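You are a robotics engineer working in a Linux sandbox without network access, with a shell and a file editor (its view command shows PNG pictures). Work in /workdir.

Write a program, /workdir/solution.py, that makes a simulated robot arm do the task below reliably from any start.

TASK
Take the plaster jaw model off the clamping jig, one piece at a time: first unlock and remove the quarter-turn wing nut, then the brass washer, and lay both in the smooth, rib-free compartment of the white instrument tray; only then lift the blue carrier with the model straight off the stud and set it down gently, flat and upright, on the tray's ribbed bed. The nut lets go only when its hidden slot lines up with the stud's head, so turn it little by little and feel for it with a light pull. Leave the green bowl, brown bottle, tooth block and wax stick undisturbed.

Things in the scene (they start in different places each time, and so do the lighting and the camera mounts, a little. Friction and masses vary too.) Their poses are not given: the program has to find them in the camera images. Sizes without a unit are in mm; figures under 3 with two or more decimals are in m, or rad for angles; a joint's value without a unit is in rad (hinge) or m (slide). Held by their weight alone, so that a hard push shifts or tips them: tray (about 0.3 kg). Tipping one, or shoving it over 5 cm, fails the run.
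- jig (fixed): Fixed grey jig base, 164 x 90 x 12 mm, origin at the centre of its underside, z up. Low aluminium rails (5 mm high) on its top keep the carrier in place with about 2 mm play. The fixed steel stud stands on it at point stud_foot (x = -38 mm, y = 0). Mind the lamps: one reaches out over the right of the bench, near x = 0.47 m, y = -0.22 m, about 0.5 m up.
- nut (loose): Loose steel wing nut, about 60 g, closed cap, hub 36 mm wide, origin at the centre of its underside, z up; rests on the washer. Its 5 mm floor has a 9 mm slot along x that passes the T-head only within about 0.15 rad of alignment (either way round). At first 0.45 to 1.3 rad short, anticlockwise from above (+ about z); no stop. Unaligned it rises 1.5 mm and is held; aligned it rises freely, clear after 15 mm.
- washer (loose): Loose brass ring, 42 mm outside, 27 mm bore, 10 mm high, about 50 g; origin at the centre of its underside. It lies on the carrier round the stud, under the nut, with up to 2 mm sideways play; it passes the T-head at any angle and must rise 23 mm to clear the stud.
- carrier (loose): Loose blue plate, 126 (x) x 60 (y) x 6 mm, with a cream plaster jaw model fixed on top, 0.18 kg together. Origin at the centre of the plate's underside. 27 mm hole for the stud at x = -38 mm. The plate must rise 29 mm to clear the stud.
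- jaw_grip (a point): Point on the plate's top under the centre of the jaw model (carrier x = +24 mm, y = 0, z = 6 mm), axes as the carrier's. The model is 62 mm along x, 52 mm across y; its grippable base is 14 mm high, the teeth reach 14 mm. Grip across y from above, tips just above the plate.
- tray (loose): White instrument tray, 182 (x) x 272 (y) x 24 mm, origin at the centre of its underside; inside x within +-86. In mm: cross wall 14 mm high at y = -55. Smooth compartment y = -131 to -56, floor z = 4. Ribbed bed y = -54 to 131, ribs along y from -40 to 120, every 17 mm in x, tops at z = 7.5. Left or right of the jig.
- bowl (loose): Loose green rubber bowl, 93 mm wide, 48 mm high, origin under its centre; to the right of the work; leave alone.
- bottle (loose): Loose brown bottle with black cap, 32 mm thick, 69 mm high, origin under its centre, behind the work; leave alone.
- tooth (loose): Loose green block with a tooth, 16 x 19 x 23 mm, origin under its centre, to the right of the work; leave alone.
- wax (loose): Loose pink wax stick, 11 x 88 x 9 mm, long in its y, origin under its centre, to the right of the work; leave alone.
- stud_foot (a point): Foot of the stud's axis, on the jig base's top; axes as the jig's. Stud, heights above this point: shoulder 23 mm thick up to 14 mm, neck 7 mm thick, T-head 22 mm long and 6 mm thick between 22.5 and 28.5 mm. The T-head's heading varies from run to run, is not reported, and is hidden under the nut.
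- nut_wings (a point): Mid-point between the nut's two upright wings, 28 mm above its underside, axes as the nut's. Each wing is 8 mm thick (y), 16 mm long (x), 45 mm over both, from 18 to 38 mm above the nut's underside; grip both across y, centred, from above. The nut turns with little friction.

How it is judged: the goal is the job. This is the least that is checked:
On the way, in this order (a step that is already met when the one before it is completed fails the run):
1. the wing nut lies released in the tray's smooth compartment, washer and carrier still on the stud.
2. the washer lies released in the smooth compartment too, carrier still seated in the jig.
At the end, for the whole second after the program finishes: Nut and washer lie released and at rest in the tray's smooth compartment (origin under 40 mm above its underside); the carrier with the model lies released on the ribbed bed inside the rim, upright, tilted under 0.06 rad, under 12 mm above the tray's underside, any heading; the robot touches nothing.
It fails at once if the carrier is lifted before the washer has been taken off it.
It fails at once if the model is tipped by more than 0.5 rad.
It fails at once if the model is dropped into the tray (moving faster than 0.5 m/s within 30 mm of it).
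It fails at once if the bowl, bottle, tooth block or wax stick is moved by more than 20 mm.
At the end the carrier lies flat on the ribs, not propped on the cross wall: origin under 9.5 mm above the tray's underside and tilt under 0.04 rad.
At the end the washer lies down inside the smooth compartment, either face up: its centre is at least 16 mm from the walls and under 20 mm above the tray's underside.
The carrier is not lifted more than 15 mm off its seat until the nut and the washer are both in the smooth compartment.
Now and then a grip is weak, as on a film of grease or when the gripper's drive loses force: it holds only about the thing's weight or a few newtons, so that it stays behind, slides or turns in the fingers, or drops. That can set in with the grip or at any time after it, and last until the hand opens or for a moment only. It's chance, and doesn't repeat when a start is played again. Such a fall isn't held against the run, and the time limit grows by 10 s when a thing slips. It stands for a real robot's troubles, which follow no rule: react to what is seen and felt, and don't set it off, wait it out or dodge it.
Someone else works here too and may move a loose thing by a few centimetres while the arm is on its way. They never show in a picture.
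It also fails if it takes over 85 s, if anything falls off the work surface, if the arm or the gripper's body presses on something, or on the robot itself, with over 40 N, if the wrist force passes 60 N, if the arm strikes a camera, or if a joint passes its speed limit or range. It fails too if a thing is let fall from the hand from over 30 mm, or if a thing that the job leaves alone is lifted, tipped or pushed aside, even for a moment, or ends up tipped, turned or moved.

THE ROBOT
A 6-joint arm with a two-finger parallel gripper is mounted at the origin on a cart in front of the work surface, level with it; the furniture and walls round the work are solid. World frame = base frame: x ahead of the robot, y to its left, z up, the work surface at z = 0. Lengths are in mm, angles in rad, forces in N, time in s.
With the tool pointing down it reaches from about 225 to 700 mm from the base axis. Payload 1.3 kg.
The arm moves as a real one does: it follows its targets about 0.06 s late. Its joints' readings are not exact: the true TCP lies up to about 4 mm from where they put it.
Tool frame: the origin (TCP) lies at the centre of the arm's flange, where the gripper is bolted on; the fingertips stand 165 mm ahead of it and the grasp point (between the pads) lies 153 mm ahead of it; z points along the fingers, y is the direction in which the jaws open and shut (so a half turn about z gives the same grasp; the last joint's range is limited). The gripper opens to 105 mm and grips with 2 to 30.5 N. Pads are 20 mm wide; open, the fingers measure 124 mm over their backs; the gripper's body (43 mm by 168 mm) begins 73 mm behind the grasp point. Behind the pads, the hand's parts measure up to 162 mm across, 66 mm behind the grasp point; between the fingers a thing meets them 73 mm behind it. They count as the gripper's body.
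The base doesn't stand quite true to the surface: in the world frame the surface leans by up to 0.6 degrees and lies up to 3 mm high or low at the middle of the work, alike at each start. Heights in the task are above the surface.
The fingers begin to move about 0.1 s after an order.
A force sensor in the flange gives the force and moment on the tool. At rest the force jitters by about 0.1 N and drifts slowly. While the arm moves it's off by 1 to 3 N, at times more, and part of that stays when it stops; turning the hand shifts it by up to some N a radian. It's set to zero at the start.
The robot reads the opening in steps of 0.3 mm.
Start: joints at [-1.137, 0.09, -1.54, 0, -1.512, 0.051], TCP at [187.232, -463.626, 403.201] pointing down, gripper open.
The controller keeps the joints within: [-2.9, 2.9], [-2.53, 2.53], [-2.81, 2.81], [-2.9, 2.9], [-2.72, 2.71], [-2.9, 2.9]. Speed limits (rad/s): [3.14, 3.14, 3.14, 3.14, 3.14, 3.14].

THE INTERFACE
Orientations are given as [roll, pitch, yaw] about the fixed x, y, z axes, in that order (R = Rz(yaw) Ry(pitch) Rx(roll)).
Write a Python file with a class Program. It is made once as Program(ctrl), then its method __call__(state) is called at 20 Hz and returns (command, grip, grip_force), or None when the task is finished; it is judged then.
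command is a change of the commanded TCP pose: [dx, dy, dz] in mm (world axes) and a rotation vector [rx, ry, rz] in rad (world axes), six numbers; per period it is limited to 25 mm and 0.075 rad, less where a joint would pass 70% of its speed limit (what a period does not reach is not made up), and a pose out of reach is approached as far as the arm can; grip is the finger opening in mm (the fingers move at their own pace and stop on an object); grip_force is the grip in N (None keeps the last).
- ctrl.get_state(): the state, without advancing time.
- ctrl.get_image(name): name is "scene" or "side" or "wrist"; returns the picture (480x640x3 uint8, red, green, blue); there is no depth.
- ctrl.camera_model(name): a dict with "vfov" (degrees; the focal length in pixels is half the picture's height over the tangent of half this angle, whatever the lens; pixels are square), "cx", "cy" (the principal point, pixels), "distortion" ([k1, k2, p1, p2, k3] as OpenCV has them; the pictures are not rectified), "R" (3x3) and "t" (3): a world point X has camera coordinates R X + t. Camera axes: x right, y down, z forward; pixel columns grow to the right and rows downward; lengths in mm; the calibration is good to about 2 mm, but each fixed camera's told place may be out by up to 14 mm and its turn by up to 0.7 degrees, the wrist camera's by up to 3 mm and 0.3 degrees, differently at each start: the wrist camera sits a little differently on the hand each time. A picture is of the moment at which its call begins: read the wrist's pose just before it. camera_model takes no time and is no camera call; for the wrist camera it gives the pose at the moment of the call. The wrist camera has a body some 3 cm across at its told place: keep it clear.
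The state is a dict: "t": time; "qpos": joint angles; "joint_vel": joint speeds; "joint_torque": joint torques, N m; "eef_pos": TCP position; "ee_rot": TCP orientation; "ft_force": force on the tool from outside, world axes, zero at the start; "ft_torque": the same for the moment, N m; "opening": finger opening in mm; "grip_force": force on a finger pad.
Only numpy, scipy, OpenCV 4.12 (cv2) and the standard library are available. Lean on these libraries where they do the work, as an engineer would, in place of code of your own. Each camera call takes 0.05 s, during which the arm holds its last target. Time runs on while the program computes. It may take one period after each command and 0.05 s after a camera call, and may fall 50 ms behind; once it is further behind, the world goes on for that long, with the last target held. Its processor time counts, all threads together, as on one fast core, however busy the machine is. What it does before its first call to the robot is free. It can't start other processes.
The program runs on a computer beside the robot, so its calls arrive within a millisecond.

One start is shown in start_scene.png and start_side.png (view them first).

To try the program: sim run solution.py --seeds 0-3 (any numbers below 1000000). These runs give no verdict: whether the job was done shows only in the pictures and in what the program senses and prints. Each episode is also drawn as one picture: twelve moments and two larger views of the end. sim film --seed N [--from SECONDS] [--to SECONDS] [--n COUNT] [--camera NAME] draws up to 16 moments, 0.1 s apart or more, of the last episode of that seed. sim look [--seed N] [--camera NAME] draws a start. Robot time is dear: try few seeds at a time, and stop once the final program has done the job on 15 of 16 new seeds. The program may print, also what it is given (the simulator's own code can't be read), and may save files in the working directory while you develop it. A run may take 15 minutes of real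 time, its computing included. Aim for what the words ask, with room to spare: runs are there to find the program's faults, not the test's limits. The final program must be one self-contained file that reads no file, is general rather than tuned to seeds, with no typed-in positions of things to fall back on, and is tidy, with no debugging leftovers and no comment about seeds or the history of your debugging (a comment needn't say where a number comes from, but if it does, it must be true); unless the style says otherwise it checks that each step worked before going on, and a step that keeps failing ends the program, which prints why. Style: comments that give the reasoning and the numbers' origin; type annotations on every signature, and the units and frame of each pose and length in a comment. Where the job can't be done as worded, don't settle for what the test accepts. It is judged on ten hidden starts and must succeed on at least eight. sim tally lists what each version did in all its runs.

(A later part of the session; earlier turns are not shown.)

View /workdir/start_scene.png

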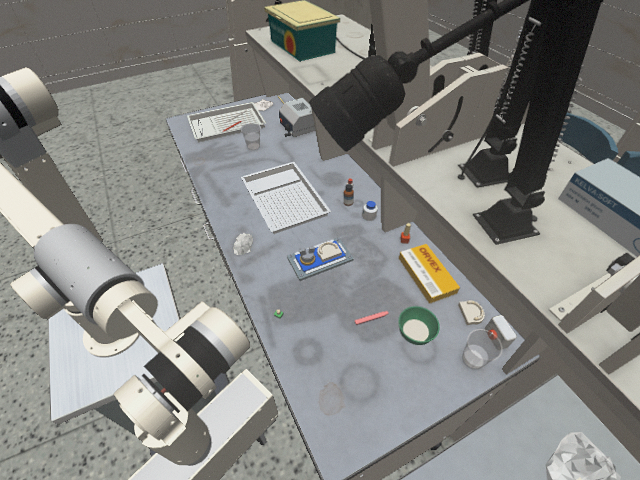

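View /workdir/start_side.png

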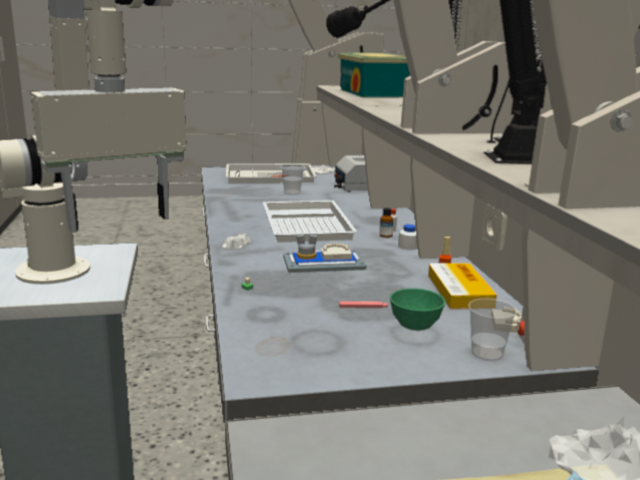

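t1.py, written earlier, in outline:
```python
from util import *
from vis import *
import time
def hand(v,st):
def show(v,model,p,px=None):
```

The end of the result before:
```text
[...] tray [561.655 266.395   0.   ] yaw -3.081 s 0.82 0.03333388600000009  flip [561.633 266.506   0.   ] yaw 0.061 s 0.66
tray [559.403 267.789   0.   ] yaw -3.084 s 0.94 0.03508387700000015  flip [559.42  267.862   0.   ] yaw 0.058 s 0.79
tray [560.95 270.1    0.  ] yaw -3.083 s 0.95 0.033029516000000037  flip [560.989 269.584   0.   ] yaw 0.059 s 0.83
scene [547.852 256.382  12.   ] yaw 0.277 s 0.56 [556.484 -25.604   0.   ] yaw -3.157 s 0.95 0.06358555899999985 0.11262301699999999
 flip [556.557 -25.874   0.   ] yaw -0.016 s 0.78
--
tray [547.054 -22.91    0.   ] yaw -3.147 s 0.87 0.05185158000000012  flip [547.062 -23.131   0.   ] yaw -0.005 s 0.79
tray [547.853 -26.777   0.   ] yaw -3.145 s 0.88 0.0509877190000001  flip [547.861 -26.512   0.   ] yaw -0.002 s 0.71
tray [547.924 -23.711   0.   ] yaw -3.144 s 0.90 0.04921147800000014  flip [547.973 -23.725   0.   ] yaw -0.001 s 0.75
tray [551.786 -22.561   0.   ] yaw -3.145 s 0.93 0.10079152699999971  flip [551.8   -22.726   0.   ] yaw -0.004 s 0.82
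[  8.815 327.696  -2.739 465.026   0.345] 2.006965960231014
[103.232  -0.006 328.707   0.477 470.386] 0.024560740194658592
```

```bash
cd /workdir; cat > ctl.py <<'E'


def triangulate(views: Sequence[View], marks: Sequence[Array],
                yaws: Optional[Sequence[float]] = None) -> Array:
    """The world point (mm) nearest to the rays from each camera through its mark (world, mm).
    Given the hand's `yaws`, the error of the camera's place on the hand is solved for as well,
    and follows as two more numbers (mm, along and to the left of the tool's x axis)."""
    rows, sides = [], []
    for i, (view, mark) in enumerate(zip(views, marks)):
        slope = (mark - view.centre)[:2] / (mark - view.centre)[2]
        row = np.c_[np.eye(2), -slope]
        rows.append(row if yaws is None else np.c_[row, -turn(yaws[i])[:2, :2]])
        sides.append(mark[:2] - slope * mark[2])
    return np.linalg.lstsq(np.vstack(rows), np.concatenate(sides), rcond=None)[0]


# ---------------------------------------------------------------------------------------------
# The arm
# ---------------------------------------------------------------------------------------------
class Setback(Exception):
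    """A step did not work; the part it concerns is looked for and tried again."""


class GiveUp(Exception):
    """The job cannot go on."""


WIDE = 105.0                # fully open, mm
GRIP_FORCE = 24.0           # N; ten times the heaviest part's weight and more
YAW_RANGE = 2.75            # rad either side of the arm's bearing; the last joint stops at 2.9
YAW_SPEED = 1.4             # rad/s; the controller clips at 1.5
BUMP_FORCE = 12.0           # N; well over the sensor's error in motion, well under the limits
TOUCH_FORCE = 3.5           # N; at a creep the vertical reading scatters by about 0.5 N


class Arm:
    """Moves the fingertips.  Positions are world x and y and the height above the surface."""

    def __init__(self, ctrl: Any) -> None:
        self.ctrl = ctrl
        self.state = ctrl.get_state()
        self.level = 0.0                # the surface's height as the joints read it, mm
        self.camera_fix = np.zeros(3)   # added to the wrist camera's place; turns with the yaw, mm
        self.goal = self.tips()         # commanded fingertip position, mm
        self.yaw = float(self.state["ee_rot"][2])   # commanded, not wrapped, rad
        self.opening = WIDE             # commanded, mm
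        self.holding = False
        self.start_yaw = self.yaw
        self.idle_turns: list[complex] = []     # see `tare`
        self.idle_forces: list[complex] = []
        self.offset = 0j                # sideways force offset that turns with the hand, N
        self.zero = np.zeros(3)         # remaining force offset, world, N

    def tips(self) -> Array:
        """Measured fingertip position (mm)."""
        return np.asarray(self.state["eef_pos"]) - [0.0, 0.0, FINGER_LENGTH + self.level]

    def set_level(self, height: float) -> None:
        """Take it that the fingertips are now `height` mm above the surface."""
        error = self.tips()[2] - height
        self.level += error
        self.goal[2] -= error

    def turned(self) -> complex:
        """How the hand's x axis has moved since the force sensor was zeroed, as x + iy."""
        return np.exp(1j * self.state["ee_rot"][2]) - np.exp(1j * self.start_yaw)

    def force(self) -> Array:
        """Force on the hand from outside (world, N), less the sensor's known offsets."""
        offset = self.offset * self.turned()
        return np.asarray(self.state["ft_force"]) - [offset.real, offset.imag, 0.0] - self.zero

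    def tare(self) -> Steps[None]:
        """Zero the force while touching nothing.  Most of the sideways error is a fixed vector
        that turns with the hand, so it is fitted to all such readings."""
        readings = []
        for _ in range(3):
            yield from self.step()
            readings.append(self.state["ft_force"])
        mean = np.mean(readings, axis=0)
        self.idle_turns.append(self.turned())
        self.idle_forces.append(complex(mean[0], mean[1]))
        turns = np.array(self.idle_turns)
        self.offset = np.vdot(turns, self.idle_forces) / (np.vdot(turns, turns).real + 0.05)
        offset = self.offset * self.turned()
        self.zero = mean - [offset.real, offset.imag, 0.0]

    def step(self, shift: Sequence[float] = (0.0, 0.0, 0.0), spin: float = 0.0) -> Steps[None]:
        """One control period: move by `shift` (world, mm) and `spin` (rad about z)."""
        self.goal = self.goal + shift
        self.yaw += spin
        yield np.r_[shift, 0.0, 0.0, spin], self.opening, GRIP_FORCE
        # The thinnest thing gripped is an 8 mm wing.
        if self.holding and self.state["opening"] < 4.0:
            self.holding = False
            raise Setback("it slipped out of the fingers")

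    def wait(self, seconds: float) -> Steps[None]:
        """Stand still."""
        for _ in range(round(seconds / DT)):
            yield from self.step()

    def move(self, target: Array, yaw: Optional[float] = None, speed: float = 300.0) -> Steps[None]:
        """Go straight to `target` (mm) and `yaw` (rad), at up to `speed` mm/s, with smooth ramps.
        An unexpected push sends the hand back the way it came."""
        shift = target - self.goal
        spin = 0.0 if yaw is None else yaw - self.yaw
        length = float(np.linalg.norm(shift))
        cruise = max(length / speed, abs(spin) / YAW_SPEED, DT)
        ramp = min(0.3, max(0.1, np.sqrt(length / 1500.0), np.sqrt(abs(spin) / 8.0)))
        shares = np.convolve(np.ones(int(np.ceil(max(cruise, ramp) / DT))),
                             np.ones(round(ramp / DT)))
        trail = []
        for share in shares / shares.sum():
            yield from self.step(share * shift, share * spin)
            trail.append(share)
            # A push that the hand is moving away from is no obstacle.
            force = self.force()
            if np.linalg.norm(force) > BUMP_FORCE and force @ shift < 0:
                for back in trail[:-6:-1]:
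                    yield from self.step(-back * shift, -back * spin)
                raise Setback("the hand met something on its way")

    def settle(self) -> Steps[None]:
        """Wait until the arm has caught up with its target."""
        yield from self.wait(0.15)
        for _ in range(10):
            if np.abs(self.state["joint_vel"]).max() < 0.015:
                break
            yield from self.step()
        # The controller drops what it cannot do in a period; more than joint friction explains
        # (about 1 mm) is such a loss, and is sent again.
        target = self.goal
        if np.linalg.norm(target - self.tips()) > 4.0:
            self.goal = self.tips()
            self.yaw += wrap(self.state["ee_rot"][2] - self.yaw)
            yield from self.move(target, speed=100.0)
            yield from self.wait(0.2)

    def steer(self, point: Array) -> Array:
        """A small level step (mm) that works off the error to `point` left by joint friction."""
        return at_height(np.clip(0.25 * (point - self.tips()), -0.3, 0.3), 0.0)

    def give(self) -> Array:
        """A small level step (mm) that yields to a sideways force of over 1.5 N."""
        side = at_height(self.force(), 0.0)
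        size = float(np.linalg.norm(side))
        return side / max(size, 1e-6) * np.clip(0.03 * (size - 1.5), 0.0, 0.4)

    def lower(self, point: Array, expected: float, lowest: float) -> Steps[Optional[float]]:
        """Go down over `point` until something is felt; return the fingertips' height then (mm),
        or None if they got to `lowest`.  It creeps from 5 mm above the `expected` height on."""
        while self.goal[2] > lowest:
            speed = np.clip(6.0 * (self.goal[2] - expected - 3.0), 12.0, 50.0)     # mm/s
            yield from self.step(self.steer(point) - [0.0, 0.0, speed * DT])
            if self.force()[2] > TOUCH_FORCE:
                height = float(self.tips()[2])
                yield from self.step([0.0, 0.0, height - self.goal[2]])     # undo the arm's lag
                return height
        return None

    def fingers(self, opening: float) -> Steps[float]:
        """Move the fingers until they stop, yielding sideways; return their opening (mm)."""
        self.holding = False
        self.opening = opening
        history = []
        for _ in range(30):
            yield from self.step(self.give())
            history.append(self.state["opening"])
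            if len(history) > 5 and np.ptp(history[-3:]) < 0.4:
                break
        return history[-1]

    def reachable_yaw(self, yaw: float, near: float, point: Array) -> float:
        """`yaw` plus the half turns that bring it closest to `near`, within the last joint's
        range when the hand is over `point` (rad)."""
        bearing = np.arctan2(point[1], point[0])
        options = [wrap(yaw) + k * np.pi for k in range(-2, 3)]
        return min((y for y in options if abs(y - bearing) < YAW_RANGE),
                   key=lambda y: abs(y - near))

    def camera_offset(self, yaw: float) -> Array:
        """Level offset (world, mm) from the fingertips to the wrist camera at `yaw`."""
        camera = self.ctrl.camera_model("wrist")
        state = self.ctrl.get_state()
        offset = -np.asarray(camera["R"]).T @ camera["t"] - state["eef_pos"]
        return at_height(turn(yaw - state["ee_rot"][2]) @ offset, 0.0)

    def picture(self, load: Optional[Array] = None) -> View:
        """A wrist picture with the hand, and the corners `load` (tool frame, mm), masked out."""
        state = self.ctrl.get_state()
        camera = self.ctrl.camera_model("wrist")
        shift = turn(state["ee_rot"][2]) @ self.camera_fix
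        view = View(self.ctrl.get_image("wrist"), camera, shift)
        axes = Rotation.from_euler("xyz", state["ee_rot"]).as_matrix()
        gap = state["opening"] / 2
        # The fingers with 2 mm to spare; the gripper's body fills the picture below row 374.
        finger = np.array([[x, gap + y, z] for x in (-12, 12)
                           for y, z in ((-2, 167), (9, 167), (-2, 100), (16, 100))])
        for solid in [finger, finger * [1, -1, 1]] + ([] if load is None else [load]):
            view.hide(solid @ axes.T + state["eef_pos"] + shift)
        view.free[374:] = 0
        return view


# ---------------------------------------------------------------------------------------------
# The job
# ---------------------------------------------------------------------------------------------
LOOK_HEIGHT = 88.0          # fingertips 22 mm over the nut's wings on the stud, mm
SURVEY_HEIGHT = 140.0       # the wrist camera takes in the whole tray from here, mm
TRIES = 5                   # per part
PULL = 4.0                  # the light pull on the nut, N: 3.4 N more than its weight
GOOD_SCORE = {TRAY: 0.5, NUT: 0.3, WASHER: 0.35, CARRIER: 0.35}


@dataclass(frozen=True)
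class Grasp:
    """How a part is taken."""
    point: Array            # fingertips when they close, world x and y and height, mm
    yaw: float              # rad, or a half turn from it
    width: float            # of the part between the pads, mm
    opening: float          # on the way down and for letting go, mm
    hang: float             # how far the part's lowest point is below the fingertips, mm
    lands: bool             # whether the open fingertips come down on what they grip above


class Program:
    """Called at 20 Hz; the job itself is the generator `run`."""

    def __init__(self, ctrl: Any) -> None:
        self.ctrl = ctrl
        self.arm = Arm(ctrl)
        self.poses: dict[Model, Pose] = {}  # where each thing was last seen, or let go
        self.jig = Pose(np.zeros(3))        # the seated carrier's pose, once it has been seen
        self.stud = np.zeros(3)             # a point of the stud's axis, world, mm
        self.disturbed: set[Model] = set()  # parts whose height and attitude are not known
        self.steps = self.run()

    def __call__(self, state: dict[str, Any]) -> Optional[Command]:
        self.arm.state = state
        return next(self.steps, None)

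    def say(self, text: str) -> None:
        """Print a line of the log."""
        print(f"[{self.arm.state['t']:5.1f} s] {text}")

    def run(self) -> Steps[None]:
        """Deliver the first part that is not yet in its place, until there is none."""
        try:
            self.survey()
            yield from self.calibrate()
            tries = dict.fromkeys((NUT, WASHER, CARRIER), 0)
            todo = list(tries)
            while todo:
                part = todo[0]
                tries[part] += 1
                if tries[part] > TRIES:
                    raise GiveUp(f"the {part.name} is not in place after {TRIES} tries")
                try:
                    yield from self.deliver(part)
                    placed = yield from self.inspect([p for p in tries if tries[p]])
                    todo = [p for p in tries if p not in placed]
                except Setback as setback:
                    self.say(f"{part.name}: {setback}")
                    yield from self.withdraw(part)
            self.say("done: nut, washer and carrier are in their places")
        except (GiveUp, Setback) as reason:
            self.say(f"stopping: {reason}")

    # ---- looking ------------------------------------------------------------------------------
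    def scene(self, model: Model, height: float) -> Pose:
        """Search all that the arm can reach in the scene camera; good to about 25 mm."""
        view = View(self.ctrl.get_image("scene"), self.ctrl.camera_model("scene"), np.zeros(3))
        middle = Pose(np.array([460.0, 0.0, height]))   # halfway through the arm's reach
        guesses = [middle] if model is WASHER else headings(middle, np.pi, 14.0 / model.radius)
        return self.either_way_round(view, model, view.locate(model, guesses, 520.0, 2.2), 2.2)

    @staticmethod
    def either_way_round(view: View, model: Model, pose: Pose, pixel: float) -> Pose:
        """A rectangle's outline fits turned by half a turn too; only its inside tells."""
        flipped = view.refine(model, replace(pose, yaw=wrap(pose.yaw + np.pi)), pixel)
        return max(pose, flipped, key=lambda p: p.score)

    def survey(self) -> None:
        """Find the carrier and the tray roughly, before the arm hides them."""
        for model, height in ((CARRIER, CARRIER_SEAT), (TRAY, 0.0)):
            self.poses[model] = self.scene(model, height)
            if self.poses[model].score < GOOD_SCORE[model]:
                raise GiveUp(f"the scene camera does not show the {model.name}")

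    def look(self, point: Array, yaw: float) -> Steps[View]:
        """Take the fingertips to `point` (mm) and `yaw` (rad), and a picture from there."""
        yield from self.arm.move(point, yaw)
        yield from self.arm.settle()
        return self.arm.picture()

    def calibrate(self) -> Steps[None]:
        """Go to the jig and measure it, and the wrist camera's error with it.

        The camera's told place is out by about as much as the pads overlap the nut's wings.
        That error turns with the hand and the carrier does not, so pictures at different yaws
        separate the two; one from straight above fixes the height."""
        arm = self.arm
        carrier = self.poses[CARRIER]
        # Swing in at 330 mm from the base: that passes 170 mm inside the lamp at (470, -220).
        bearing = np.arctan2(-220.0, 470.0)
        yield from arm.move(turn(bearing) @ [330.0, 0.0, 170.0], bearing, speed=400.0)
        yield from arm.move(turn(bearing + 0.4) @ [350.0, 0.0, 130.0], carrier.yaw / 2, speed=400.0)
        yaw = arm.reachable_yaw(carrier.yaw, 0.0, carrier.pos)
        view = yield from self.look(
            at_height(carrier.to_world(STUD_X, 0), LOOK_HEIGHT + 10) - arm.camera_offset(yaw), yaw)
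        yield from arm.tare()
        carrier = view.locate(CARRIER, headings(carrier, 0.15, 0.05), 50.0)
        carrier = self.either_way_round(view, CARRIER, carrier, CARRIER.pixel)
        views, yaws, sights = [view], [yaw], [carrier]
        nut = self.nut_on_stud(view, carrier.to_world(STUD_X, 0))
        # The last picture is at the yaw of the grasp, and the one before a quarter turn away.
        final = self.unlocking_yaw(nut)
        for yaw in (final + np.pi / 2 if final < yaw + 0.3 else final - np.pi / 2, final):
            view = yield from self.look(at_height(nut.pos, LOOK_HEIGHT), yaw)
            yield from arm.tare()
            views.append(view)
            yaws.append(yaw)
            sights.append(view.locate(CARRIER, [carrier], 12.0))
        fit = triangulate(views, [s.to_world(0, 0, CARRIER.plane) for s in sights], yaws)
        arm.camera_fix = np.array([fit[3], fit[4], WASHER_SEAT - fit[2]])
        if min(s.score for s in sights) < GOOD_SCORE[CARRIER] or np.abs(arm.camera_fix).max() > 15:
            raise GiveUp("the wrist camera's pictures of the carrier do not agree")
        self.jig = replace(carrier, pos=at_height(fit, CARRIER_SEAT))
        for view, yaw in zip(views, yaws):
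            view.centre = view.centre + turn(yaw) @ arm.camera_fix
        nuts = [self.nut_on_stud(view, self.jig.to_world(STUD_X, 0)) for view in views[1:]]
        self.stud = np.mean([n.pos for n in nuts], axis=0)
        self.poses.update({CARRIER: self.jig, NUT: replace(nuts[-1], pos=self.stud),
                           WASHER: Pose(at_height(self.stud, WASHER_SEAT))})

    @staticmethod
    def nut_on_stud(view: View, stud: Array) -> Pose:
        """The seated nut's pose, given the stud's rough position (world, mm)."""
        return view.locate(NUT, headings(Pose(at_height(stud, NUT_SEAT)), np.pi / 2, 0.2), 7.0)

    def unlocking_yaw(self, nut: Pose) -> float:
        """The yaw (rad) for gripping the wings that centres the coming turn in the range."""
        return self.arm.reachable_yaw(nut.yaw, -0.4, nut.pos)

    def on_stud(self, part: Model, pose: Pose) -> bool:
        """Whether the part at `pose` is round the stud; the play is a few mm."""
        centre = pose.to_world(STUD_X if part is CARRIER else 0.0, 0.0)
        return pose.tilt == 0 and np.linalg.norm((centre - self.stud)[:2]) < 8.0

    @staticmethod
    def attitudes(part: Model, middle: Array) -> list[Pose]:
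        """The ways a fallen part can lie on a support at `middle` (world, mm)."""
        if part is WASHER:
            return [Pose(middle)]
        if part is CARRIER:
            return headings(Pose(middle), np.pi, 0.1)
        guesses = headings(Pose(middle), np.pi / 2, 0.26)
        # On the hub's side, rolled as far as a wing allows; or on the hub's edge and both wings.
        for tilt, roll, height in ((np.pi / 2, np.pi / 2, 18.0), (np.pi / 2, 0.9, 18.0),
                                   (np.pi / 2, -0.9, 18.0), (2.18, np.pi / 2, 25.0)):
            guesses += headings(Pose(middle + [0, 0, height], 0.0, tilt, roll), np.pi, 0.26)
        return guesses

    def spot_in(self, view: View, part: Model, middle: Array, reach: float) -> Pose:
        """The part's best pose, lying any way, within `reach` mm of `middle` (world, mm)."""
        groups: dict[float, list[Pose]] = {}
        for guess in self.attitudes(part, middle):
            groups.setdefault(guess.pos[2], []).append(guess)
        found = [view.locate(part, group, reach, max(part.pixel, 0.8)) for group in groups.values()]
        return max(found, key=lambda p: p.score)

    def find(self, part: Model) -> Steps[Pose]:
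        """Measure the part's pose from just above it, ready to be gripped."""
        arm = self.arm
        arm.opening = WIDE
        pose = self.poses[part]
        if part not in self.disturbed:
            grasp = self.plan(part, pose)
            view = yield from self.look(at_height(grasp.point, LOOK_HEIGHT), grasp.yaw)
            seen = view.locate(part, [pose], 8.0)
            if seen.score >= GOOD_SCORE[part]:
                return seen
        # It may have fallen, so neither its height nor its attitude is known.  From straight
        # above its place hardly depends on the height; a second, slanted view gives that.
        for middle in self.search_points(part):
            yaw = float(np.clip(arm.yaw, -0.8, 0.8))
            above = yield from self.look(
                at_height(middle, SURVEY_HEIGHT) - arm.camera_offset(yaw), yaw)
            pose = self.spot_in(above, part, at_height(middle, CARRIER_SEAT), 120.0)
            if pose.score < GOOD_SCORE[part]:
                continue
            # The base line must be long whichever way the part lay from the first camera.
            yaw = float(np.clip(self.plan(part, pose).yaw, -1.6, 1.6))
            close = yield from self.look(at_height(pose.pos, LOOK_HEIGHT), yaw)
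            for _ in range(2):
                sights = [view.locate(part, [pose], 14.0) for view in (above, close)]
                lift = np.array([0.0, 0.0, part.plane])
                point = triangulate([above, close], [s.pos + lift for s in sights])
                pose = replace(sights[1], pos=point - lift)
            if pose.score >= GOOD_SCORE[part] and -10.0 < pose.pos[2] < 60.0:
                return pose
        raise GiveUp(f"the {part.name} is nowhere to be seen")

    def search_points(self, part: Model) -> Generator[Array, None, None]:
        """Where to look for a lost part (world, mm), the likeliest place first."""
        yield self.poses[part].pos
        if part is not NUT:     # the grey nut is too small and plain for the scene camera
            yield self.scene(part, CARRIER_SEAT).pos
        tray = self.poses[TRAY].pos
        yield from ((self.stud + tray) / 2, tray, self.stud)

    def track_tray(self, view: View) -> Pose:
        """Update the tray's pose from a wrist picture; someone may have moved it."""
        pose = view.locate(TRAY, headings(self.poses[TRAY], 0.4, 0.04), 80.0)
        if pose.score < GOOD_SCORE[TRAY]:
            raise Setback("the tray is not to be seen")
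        self.poses[TRAY] = pose
        return pose

    def inspect(self, parts: list[Model]) -> Steps[list[Model]]:
        """Look at the tray from above; return those of `parts` that lie in their places."""
        arm = self.arm
        tray = self.poses[TRAY]
        arm.opening = WIDE
        yaw = arm.reachable_yaw(tray.yaw, 0.0, tray.pos)
        middle = tray.to_world(0, -30 if CARRIER in parts else SMOOTH_Y + 20, SURVEY_HEIGHT - 20)
        view = yield from self.look(middle - 0.7 * arm.camera_offset(yaw), yaw)
        tray = self.track_tray(view)
        placed = []
        for part in parts:
            if part is CARRIER:
                pose = view.locate(part, headings(replace(
                    self.poses[part], pos=tray.to_world(0, BED_Y, RIB_TOP)), 0.4, 0.1), 60.0)
                # Clear of the walls (x +-86, y -54 to 131), or it may be propped on one.
                corners = np.array([tray.to_local(pose.to_world(*c)) for c in box(-63, 63, -30, 30)])
                inside = bool((np.abs(corners[:, :2] - [0, 38.5]) < [87, 92]).all())
            else:
                middle = tray.to_world(0, SMOOTH_Y, TRAY_FLOOR)
                pose = view.locate(part, headings(Pose(middle), np.pi / 2, 0.26)
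                                   if part is NUT else [Pose(middle)], 75.0, 0.8)
                if pose.score < GOOD_SCORE[part] + 0.1:
                    pose = self.spot_in(view, part, middle, 75.0)
                # Flat on the floor its middle is 18 mm or more from each wall; allow 2 mm error.
                x, y, _ = tray.to_local(pose.to_world(0, 0, 9))
                margin = 16.0 if part is NUT else 19.0
                inside = abs(x) < 86 - margin and abs(y - SMOOTH_Y) < 37.5 - margin
            if pose.score >= GOOD_SCORE[part]:
                self.poses[part] = pose
            if pose.score >= GOOD_SCORE[part] and inside:
                placed.append(part)
            else:
                self.say(f"the {part.name} is not in its place")
        return placed

    # ---- handling -----------------------------------------------------------------------------
    def obstacle_height(self, point: Array, part: Model) -> float:
        """Height (mm) of the known things other than `part` under `point` (world, mm)."""
        heights = [0.0]
        x, y, _ = np.abs(self.poses[TRAY].to_local(point))
        if x < 98 and y < 143:
            wall = abs(self.poses[TRAY].to_local(point)[1] + 55) < 3
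            heights.append(24.0 if x > 85 or y > 130 else 14.0 if wall else TRAY_FLOOR)
        x, y, _ = np.abs(self.jig.to_local(point))
        if x < 83 and y < 46:
            heights.append(WASHER_SEAT)
        if np.linalg.norm((point - self.stud)[:2]) < 13:
            heights.append(41.0)
        for other, x, radius, height in ((NUT, 0, 24, 38), (WASHER, 0, 22, 10),
                                         (CARRIER, MODEL_X, 33, 34)):
            centre = self.poses[other].to_world(x, 0)
            if other is not part and np.linalg.norm((point - centre)[:2]) < radius:
                heights.append(centre[2] + height)
        return max(heights)

    def plan(self, part: Model, pose: Pose) -> Grasp:
        """Choose the grasp.  The fingertips stay 2 mm above what lies under them."""
        arm = self.arm
        if part is CARRIER:
            point = pose.to_world(MODEL_X, 0, 8)
            return Grasp(point, arm.reachable_yaw(pose.yaw, 0.0, point), 52.0, 68.0, 8.0, False)
        if part is NUT and pose.tilt == 0:
            # Open by 24 mm the fingertips pass the wings and land on the 36 mm hub.
            return Grasp(pose.to_world(0, 0, HUB_HEIGHT + 2), self.unlocking_yaw(pose),
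                         8.0, 24.0, HUB_HEIGHT + 2, True)
        if part is NUT:
            point = pose.to_world(0, 0, 11)
            point[2] -= 14.0    # 4 mm above the support, for a hub of radius 18 mm
            return Grasp(point, arm.reachable_yaw(pose.yaw, 0.0, point), 40.0, 58.0, 4.0, False)
        point = pose.to_world(0, 0, 2)

        def cost(yaw: float) -> float:
            """Highest thing in the fingers' way (mm), then the turn from the carrier's axis."""
            feet = [point + turn(yaw) @ [x, y, 0] for x in (-11, 0, 11)
                    for y in (-37, -29, -23, 23, 29, 37)]
            return (max(pose.pos[2], *(self.obstacle_height(foot, part) for foot in feet))
                    + abs(yaw - self.jig.yaw))

        yaw = min((self.jig.yaw + k * np.pi / 12 for k in range(-6, 6)), key=cost)
        return Grasp(point, arm.reachable_yaw(yaw, 0.0, point), 42.0, 54.0, 2.0, False)

    def deliver(self, part: Model) -> Steps[None]:
        """Take the part from where it is to its place in the tray."""
        pose = self.poses[part] = yield from self.find(part)
        grasp = self.plan(part, pose)
        threaded = self.on_stud(part, pose)
        yield from self.grip(part, grasp, first=part not in self.disturbed)
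        if threaded and part is NUT:
            yield from self.unlock()
        elif threaded:
            yield from self.unthread(part, pose)
        # Carried with 20 mm to spare over the jaw model (46 mm), in case it has slid.
        yield from self.arm.move(at_height(self.arm.goal, 66.0 + grasp.hang), speed=120.0)
        yield from self.set_down(part, grasp, pose)

    def grip(self, part: Model, grasp: Grasp, first: bool) -> Steps[None]:
        """Come down round the part and close on it; `first` means it is still on its seat."""
        arm = self.arm
        height = grasp.point[2]
        arm.opening = grasp.opening
        if abs(grasp.yaw - arm.yaw) > 0.1 or np.linalg.norm((grasp.point - arm.goal)[:2]) > 5:
            yield from arm.move(at_height(grasp.point, arm.goal[2]), grasp.yaw)
        # Stop over the part's top (wings, ring or teeth) and feel the rest of the way.
        yield from arm.move(at_height(grasp.point, height + 26.0), grasp.yaw, speed=150.0)
        yield from arm.settle()
        yield from arm.tare()
        if grasp.lands:
            touch = yield from arm.lower(grasp.point, height + 2.0, height - 14.0)
            if touch is None or touch > height + 9.0:
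                raise Setback("the fingertips did not land on the hub")
            if first:
                arm.set_level(NUT_SEAT + HUB_HEIGHT)
        else:
            # Off its seat the height is less sure, so go on until the support is felt.
            feel = not first and part is not CARRIER
            touch = yield from arm.lower(grasp.point, height, height - (7.0 if feel else 0.0))
            if touch is not None and touch > height + 7.0:
                raise Setback("the fingertips came down on something")
        for _ in range(4):
            yield from arm.step(arm.steer(grasp.point) + [0, 0, 0.0 if touch is None else 0.5])
        self.disturbed.add(part)
        width = yield from arm.fingers(0.0)
        if abs(width - grasp.width) > (3.0 if grasp.lands else 8.0):
            raise Setback(f"the fingers closed to {width:.0f} mm, not {grasp.width:.0f} mm")
        arm.holding = True

    def unlock(self) -> Steps[None]:
        """Pull lightly, and turn anticlockwise a little whenever the stud's head holds the nut.

        The hand rises for as long as the pull is slack, so the turning stops by itself where
        the slot lets the head through."""
        arm = self.arm
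        bearing = np.arctan2(arm.goal[1], arm.goal[0])
        start = held_at = arm.tips()[2]     # held_at: the height at which it last resisted
        first_yaw = arm.yaw
        for _ in range(round(20.0 / DT)):
            pull = -arm.force()[2]
            held = pull > 0.55 * PULL
            if held:
                held_at = arm.tips()[2]
            free_rise = arm.tips()[2] - held_at
            if free_rise > 16.0:            # the nut is clear after 15 mm
                self.say(f"the nut came up after a turn of {arm.yaw - first_yaw:.2f} rad")
                return
            if held_at - start > 18.0:
                raise Setback("the fingers have slid up the wings")
            if arm.yaw - bearing > YAW_RANGE:
                raise Setback("the wrist can turn no further")
            rise = 1.0 if free_rise > 4.0 else np.clip(0.06 * (PULL - pull), -0.5, 0.25)
            yield from arm.step(arm.give() + [0.0, 0.0, rise], 0.02 if held else 0.0)
        raise Setback("the nut does not come free")

    def unthread(self, part: Model, pose: Pose) -> Steps[None]:
        """Lift the washer or the carrier straight off the stud, its hole centred on the axis."""
        arm = self.arm
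        start = arm.tips()[2]
        clear = start + (23.0 if part is WASHER else 29.0) + 3.0
        # Closing has centred the part across the jaws; along them it is where it was seen.
        hole = pose.to_world(STUD_X if part is CARRIER else 0.0, 0.0)
        along = turn(arm.yaw)[:, 0]
        centre = arm.tips() + np.clip(self.stud - hole, -2.0, 2.0)
        centre += along * ((arm.tips() - centre) @ along + np.clip((self.stud - hole) @ along, -2, 2))
        aim, snags = centre, 0
        while arm.tips()[2] < clear:
            give = arm.give()
            aim = aim + give
            yield from arm.step(arm.steer(aim) + give + [0.0, 0.0, 1.2])    # 24 mm/s
            if -arm.force()[2] > 8.0:
                # Caught under the T-head: ease off and try 1.5 mm to one side after another.
                snags += 1
                if snags > 5:
                    raise Setback("it keeps catching on the stud")
                aim = centre + turn(snags * 0.8 * np.pi) @ [1.5, 0.0, 0.0]
                yield from arm.step([0.0, 0.0, arm.tips()[2] - arm.goal[2] - 1.0])
                for _ in range(6):
                    yield from arm.step(arm.steer(aim) - [0.0, 0.0, 0.4])

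    def destination(self, part: Model, grasp: Grasp, pose: Pose) -> tuple[Array, float]:
        """Fingertip position (mm) and yaw (rad) at which the held part rests in its place."""
        arm = self.arm
        tray = self.poses[TRAY]
        if part is CARRIER:
            yaw = arm.reachable_yaw(tray.yaw, grasp.yaw, tray.pos)
            grip = turn(pose.yaw + yaw - grasp.yaw) @ [MODEL_X, 0.0, grasp.hang]
            return tray.to_world(0, BED_Y, RIB_TOP) + grip, yaw
        # One half of the compartment each: the half the other does not lie in, or else the far
        # one, which leaves the near one to the washer, whose turned hand needs room by the shelf.
        other = tray.to_local(self.poses[WASHER if part is NUT else NUT].pos)
        if abs(other[1] - SMOOTH_Y) < 45 and abs(other[0]) < 90:
            x = -np.sign(other[0]) * np.clip(64.0 - abs(other[0]), 40.0, 47.0)
        else:
            x = -np.sign(tray.to_local(np.zeros(3))[0]) * 42.0
        point = tray.to_world(x, SMOOTH_Y, TRAY_FLOOR + grasp.hang)
        if grasp.lands:
            return point, arm.reachable_yaw(tray.yaw, 0.0, point)
        # Wide-open jaws fit only along the compartment; the camera goes over the bed.
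        return point, arm.reachable_yaw(tray.yaw + np.pi / 2, wrap(tray.yaw + np.pi / 2), point)

    def set_down(self, part: Model, grasp: Grasp, pose: Pose) -> Steps[None]:
        """Carry the part over its place, look where the tray is now, lower it and let go."""
        arm = self.arm
        height = arm.goal[2]
        length, width = (88, 32) if part is CARRIER else (24, 24)
        # The carrier reaches 88 mm towards its stud hole and 40 mm the other way.
        ahead = np.cos(pose.yaw - grasp.yaw) > 0
        x0, x1 = (-length, min(length, 41)) if ahead else (-min(length, 41), length)
        load = np.array([[x, y, FINGER_LENGTH + z] for x in (x0, x1) for y in (-width, width)
                         for z in (grasp.hang - 20, grasp.hang + 4)])
        doubted = False
        for _ in range(6):
            point, yaw = self.destination(part, grasp, pose)
            yield from arm.move(at_height(point, height), yaw, speed=250.0)
            yield from arm.settle()
            self.track_tray(arm.picture(load))
            point, yaw = self.destination(part, grasp, pose)
            if np.linalg.norm((point - arm.goal)[:2]) > 15.0:
                continue        # look again from the new place
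            # Stop with the part 2 mm over the rim; lower down a wall could be in the way.
            yield from arm.move(point + [0.0, 0.0, 24.0], yaw, speed=120.0)
            yield from arm.settle()
            yield from arm.tare()
            touch = yield from arm.lower(point, point[2] + 1.0, point[2] - 9.0)
            if touch is None:
                raise Setback("no floor was felt under it")
            # Early contact is a wall, or else the part has slid down in the fingers: that is
            # believed if it happens again after a fresh look.
            if touch < point[2] + 6.0 or doubted:
                break
            doubted = True
            yield from arm.move(at_height(arm.goal, height), speed=120.0)
        else:
            raise Setback("the tray does not stay put")
        yield from arm.fingers(grasp.opening)
        self.poses[part] = replace(pose, pos=point, yaw=pose.yaw + yaw - grasp.yaw)
        yield from arm.move(at_height(arm.goal, LOOK_HEIGHT - 10), speed=200.0)

    def withdraw(self, part: Model) -> Steps[None]:
        """After a setback: put down what is still held, where it is, and lift the hand clear."""
        arm = self.arm
        if part in self.disturbed and arm.opening == 0.0:
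            self.poses[part] = replace(self.poses[part], pos=arm.tips())
        if arm.holding:
            try:
                yield from arm.wait(0.2)
                yield from arm.lower(arm.tips(), 20.0, 0.0)
            except Setback:
                pass            # it has fallen out meanwhile
        yield from arm.fingers(min(WIDE, arm.state["opening"] + 14.0))
        yield from arm.move(at_height(arm.goal, max(arm.goal[2], LOOK_HEIGHT)), speed=150.0)
E
cat > dev_tail.py <<'E'

import pickle, time, os
_P=Program
LOG=[];VIEWS=[];EV=[]
_loc=View.locate
def _locate(self,model,g,reach,pixel=None):
    r=_loc(self,model,g,reach,pixel)
    if not hasattr(self,'id'): self.id=len(VIEWS); VIEWS.append(self)
    EV.append((LOG[-1][0]['t'] if LOG else 0,self.id,model.name,r.pos,r.yaw,r.tilt,r.roll,r.score,self.centre.copy()))
    return r
View.locate=_locate
class Program(_P):
    def __init__(s,ctrl):
        super().__init__(ctrl); s.name='%d'%(time.time()*1000%1e8)
    def hook(s,out): return out
    def __call__(s,st):
        LOG.append((st,s.arm.goal.copy(),s.arm.yaw,s.arm.level,None))
        try: out=super().__call__(st)
        except Exception:
            import traceback; traceback.print_exc(); print(traceback.format_exc()); out=None
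        LOG[-1]=LOG[-1][:4]+(s.arm.force(),)
        if out is not None: out=s.hook(out)
        if out is None or (st['t']>84 and not hasattr(s,'sv')):
            s.sv=1
            print('log',s.name,'fix',s.arm.camera_fix.round(1),'level',round(s.arm.level,1),'stud',s.stud.round(1)[:2])
            tr=s.poses[TRAY]; print('tray',tr.pos.round()[:2],round(tr.yaw,2),{m.name:(tr.to_local(s.poses[m].pos).round(1)[:2].tolist(),round(s.poses[m].score,2)) for m in (NUT,WASHER,CARRIER) if m in s.poses})
            pickle.dump((LOG,[v.__dict__ for v in VIEWS],EV),open('d/r%s.pkl'%s.name,'wb'))
        return out
E
cat > mk.sh <<'E'
cat vis.py ctl.py > solution.py; cat solution.py dev_tail.py > dev.py
E
cat > an.py <<'E'
from t1 import *
import sys,glob,os
f='d/r%s.pkl'%sys.argv[1] if len(sys.argv)>1 and sys.argv[1]!='-' else max(glob.glob('d/r*.pkl'),key=os.path.getmtime)
LOG,VS,EV=pickle.load(open(f,'rb'))
t0,t1=(float(sys.argv[2]),float(sys.argv[3])) if len(sys.argv)>3 else (0,999)
L=[l for l in LOG if t0<=l[0]['t']<=t1]
t=[l[0]['t'] for l in L]; tips=np.array([l[0]['eef_pos']-[0,0,165+l[3]] for l in L]); goal=np.array([l[1] for l in L])
plot(t,[('F',[l[4] for l in L]),('z',np.c_[tips[:,2],goal[:,2]]),('err',np.clip(tips-goal,-4,4)),('yaw',[l[2] for l in L]),('open,gf',[[l[0]['opening'],l[0]['grip_force']] for l in L]),('xy',tips[:,:2]-tips[0,:2])],'m.png',H=180)
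M={m.name:m for m in (TRAY,NUT,WASHER,CARRIER)}; o=[]
for e in EV:
    if not t0<=e[0]<=t1: continue
    v=View.__new__(View); v.__dict__=dict(VS[e[1]]); v.centre=e[8]; p=Pose(*e[3:8]); print(round(e[0],1),e[1],e[2],P(p),'tilt %.1f roll %.1f'%(p.tilt,p.roll))
    a=show(v,M[e[2]],p); cv2.putText(a,'%.1f %.2f'%(e[0],p.score),(3,15),0,.5,(0,0,255),2); o.append(a)
if o:
  while len(o)%8: o.append(o[0]*0)
  cv2.imwrite('m1.png',np.vstack([np.hstack(o[i:i+8]) for i in range(0,len(o),8)]))
E
sh mk.sh; sim run dev.py --seeds 0; python3 an.py
```

```text
seed 0: ran (67.45 s, 1.05 s of it while the program computed)
  peaks (forces smoothed over 0.04 s; joint_speed as a share of its limit): {'wrist_N': 16.51, 'joint_speed': 0.48}
  printed:
    [ 10.5 s] the nut came up after a turn of 0.00 rad
    [ 10.7 s] nut: it slipped out of the fingers
    [ 20.3 s] the nut came up after a turn of 0.62 rad
    [ 23.0 s] nut: the tray is not to be seen
    [ 33.4 s] nut: the fingertips came down on something
    [ 46.7 s] nut: the tray is not to be seen
    [ 61.5 s] nut: the tray is not to be seen
    [ 66.2 s] stopping: the nut is not in place after 5 tries
    log 14122730 fix [ 2.7  0.5 -1.2] level 0.2 stud [517.6 -34.9]
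    tray [567. 283.] -3.11 {'nut': ([-41.0, -94.5], 0.43), 'washer': ([59.4, 316.4], 0.0), 'carrier': ([22.5, 327.6], 0.74)}
seed 0 drawn, picture: /workdir/pics/film_4_0.png
1 run
0.0 0 carrier [557.738 -37.404  12.   ] yaw -0.299 s 0.62 tilt 0.0 roll 0.0
0.0 1 tray [566.558 283.276   0.   ] yaw -3.109 s 0.75 tilt 0.0 roll 0.0
3.0 2 carrier [552.333 -44.224  12.   ] yaw -0.273 s 0.74 tilt 0.0 roll 0.0
3.0 2 nut [517.332 -34.715  28.   ] yaw -0.480 s 0.48 tilt 0.0 roll 0.0
4.6 3 carrier [554.24  -47.977  12.   ] yaw -0.273 s 0.72 tilt 0.0 roll 0.0
6.4 4 carrier [551.938 -44.453  12.   ] yaw -0.274 s 0.73 tilt 0.0 roll 0.0
6.4 3 nut [518.04  -35.165  28.   ] yaw -0.505 s 0.37 tilt 0.0 roll 0.0
6.4 4 nut [517.156 -34.703  28.   ] yaw -0.471 s 0.63 tilt 0.0 roll 0.0
6.7 5 nut [517.274 -34.746  28.   ] yaw -0.471 s 0.62 tilt 0.0 roll 0.0
11.9 6 nut [517.174 -33.857  12.   ] yaw -0.461 s 0.70 tilt 0.0 roll 0.0
11.9 6 nut [523.273 -21.55   30.   ] yaw -0.383 s 0.35 tilt 1.6 roll -0.9
11.9 6 nut [509.262 -39.038  37.   ] yaw 0.629 s 0.38 tilt 2.2 roll 1.6
12.6 6 nut [518.89  -34.861  12.   ] yaw -0.463 s 0.45 tilt 0.0 roll 0.0
12.6 7 nut [511.817 -34.821  12.   ] yaw -0.461 s 0.61 tilt 0.0 roll 0.0
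12.6 6 nut [518.949 -34.92   30.016] yaw -0.459 s 0.57 tilt 0.0 roll 0.0
12.6 7 nut [516.698 -34.987  30.016] yaw -0.453 s 0.60 tilt 0.0 roll 0.0
23.0 8 tray [563.611 267.725   0.   ] yaw -3.077 s 0.43 tilt 0.0 roll 0.0
26.9 9 nut [484.712 280.644  12.   ] yaw -1.504 s 0.19 tilt 0.0 roll 0.0
26.9 9 nut [603.722 386.21   30.   ] yaw 0.021 s 0.41 tilt 1.6 roll 0.9
26.9 9 nut [635.042 387.874  37.   ] yaw -3.142 s 0.56 tilt 2.2 roll 1.6
28.1 9 nut [634.265 386.965  37.   ] yaw -3.173 s 0.35 tilt 2.2 roll 1.6
28.1 10 nut [617.534 374.667  37.   ] yaw -3.147 s 0.34 tilt 2.2 roll 1.6
28.1 9 nut [630.217 382.907  67.33 ] yaw -3.213 s 0.38 tilt 2.2 roll 1.6
28.1 10 nut [629.572 382.079  67.33 ] yaw -3.098 s 0.49 tilt 2.2 roll 1.6
30.1 11 nut [478.585 134.593  12.   ] yaw 0.030 s 0.15 tilt 0.0 roll 0.0
30.1 11 nut [499.804 132.091  30.   ] yaw 1.628 s 0.43 tilt 1.6 roll 0.9
30.1 11 nut [499.604 139.686  37.   ] yaw 1.652 s 0.43 tilt 2.2 roll 1.6
31.9 11 nut [499.71  140.956  37.   ] yaw 1.671 s 0.29 tilt 2.2 roll 1.6
31.9 12 nut [497.881 135.557  37.   ] yaw 1.630 s 0.32 tilt 2.2 roll 1.6
31.9 11 nut [498.167 141.725  18.653] yaw 1.690 s 0.27 tilt 2.2 roll 1.6
31.9 12 nut [496.101 139.972  18.653] yaw 1.587 s 0.36 tilt 2.2 roll 1.6
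35.6 13 nut [509.976 135.848  12.   ] yaw 0.111 s 0.47 tilt 0.0 roll 0.0
35.6 13 nut [504.657 130.103  30.   ] yaw 1.649 s 0.49 tilt 1.6 roll 0.9
35.6 13 nut [493.564 145.03   37.   ] yaw 0.317 s 0.39 tilt 2.2 roll 1.6
36.8 13 nut [505.252 130.402  30.   ] yaw 1.670 s 0.42 tilt 1.6 roll 0.9
36.8 14 nut [505.681 127.558  30.   ] yaw 1.753 s 0.27 tilt 1.6 roll 0.9
36.8 13 nut [492.628 141.199  23.661] yaw 1.739 s 0.28 tilt 1.6 roll 0.9
36.8 14 nut [504.389 130.083  23.661] yaw 1.717 s 0.26 tilt 1.6 roll 0.9
37.9 15 nut [650.078 169.013  12.   ] yaw -1.448 s 0.23 tilt 0.0 roll 0.0
37.9 15 nut [507.097 129.657  30.   ] yaw 1.698 s 0.46 tilt 1.6 roll 0.9
37.9 15 nut [506.831 137.24   37.   ] yaw 1.680 s 0.45 tilt 2.2 roll 1.6
38.9 15 nut [506.688 129.709  30.   ] yaw 1.677 s 0.39 tilt 1.6 roll 0.9
38.9 16 nut [506.12  128.017  30.   ] yaw 1.728 s 0.22 tilt 1.6 roll 0.9
38.9 15 nut [505.982 129.865  24.783] yaw 1.671 s 0.38 tilt 1.6 roll 0.9
38.9 16 nut [504.806 130.157  24.783] yaw 1.693 s 0.22 tilt 1.6 roll 0.9
40.0 17 nut [604.88  399.299  12.   ] yaw 0.119 s 0.22 tilt 0.0 roll 0.0
40.0 17 nut [587.374 382.772  30.   ] yaw 0.146 s 0.21 tilt 1.6 roll 0.9
40.0 17 nut [607.254 385.634  37.   ] yaw -2.961 s 0.39 tilt 2.2 roll 1.6
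41.3 17 nut [607.196 385.286  37.   ] yaw -2.968 s 0.23 tilt 2.2 roll 1.6
41.3 18 nut [608.488 375.579  37.   ] yaw -2.857 s 0.36 tilt 2.2 roll 1.6
41.3 17 nut [605.855 383.124  44.785] yaw -2.892 s 0.23 tilt 2.2 roll 1.6
41.3 18 nut [609.514 382.034  44.785] yaw -2.970 s 0.35 tilt 2.2 roll 1.6
46.7 19 tray [600.1   202.209   0.   ] yaw -3.083 s 0.08 tilt 0.0 roll 0.0
50.9 20 nut [615.411 351.729  12.   ] yaw 1.490 s 0.37 tilt 0.0 roll 0.0
50.9 20 nut [620.557 358.514  30.   ] yaw 2.990 s 0.34 tilt 1.6 roll -0.9
50.9 20 nut [606.057 487.83   37.   ] yaw -1.754 s 0.28 tilt 2.2 roll 1.6
52.2 20 nut [615.146 352.041  12.   ] yaw 1.464 s 0.22 tilt 0.0 roll 0.0
52.2 21 nut [619.222 368.091  12.   ] yaw 1.560 s 0.17 tilt 0.0 roll 0.0
52.2 20 nut [616.555 354.14   39.5  ] yaw 1.636 s 0.27 tilt 0.0 roll 0.0
52.2 21 nut [606.401 370.203  39.5  ] yaw 1.569 s 0.34 tilt 0.0 roll 0.0
53.5 22 nut [533.37  14.8   12.  ] yaw -0.233 s 0.14 tilt 0.0 roll 0.0
53.5 22 nut [500.959   2.037  30.   ] yaw -0.234 s 0.44 tilt 1.6 roll 0.9
53.5 22 nut [540.324  18.725  37.   ] yaw 2.893 s 0.18 tilt 2.2 roll 1.6
54.6 22 nut [500.33   3.04  30.  ] yaw -0.258 s 0.37 tilt 1.6 roll 0.9
54.6 23 nut [501.095 -12.435  30.   ] yaw -0.367 s 0.16 tilt 1.6 roll 0.9
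54.6 22 nut [476.778 -23.116  -0.754] yaw -0.285 s 0.20 tilt 1.6 roll 0.9
54.6 23 nut [492.61  -13.949  -0.754] yaw -0.377 s 0.16 tilt 1.6 roll 0.9
56.0 24 nut [598.397 383.015  12.   ] yaw 1.283 s 0.45 tilt 0.0 roll 0.0
56.0 24 nut [601.352 366.326  30.   ] yaw 1.545 s 0.45 tilt 1.6 roll -0.9
56.0 24 nut [601.724 372.577  37.   ] yaw 1.733 s 0.68 tilt 2.2 roll 1.6
57.4 24 nut [601.302 372.585  37.   ] yaw 1.721 s 0.50 tilt 2.2 roll 1.6
57.4 25 nut [603.917 370.555  37.   ] yaw 1.707 s 0.41 tilt 2.2 roll 1.6
57.4 24 nut [601.91  374.686  29.34 ] yaw 1.666 s 0.49 tilt 2.2 roll 1.6
57.4 25 nut [603.396 372.937  29.34 ] yaw 1.696 s 0.43 tilt 2.2 roll 1.6
61.5 26 tray [538.164 228.491   0.   ] yaw -3.050 s 0.07 tilt 0.0 roll 0.0
```

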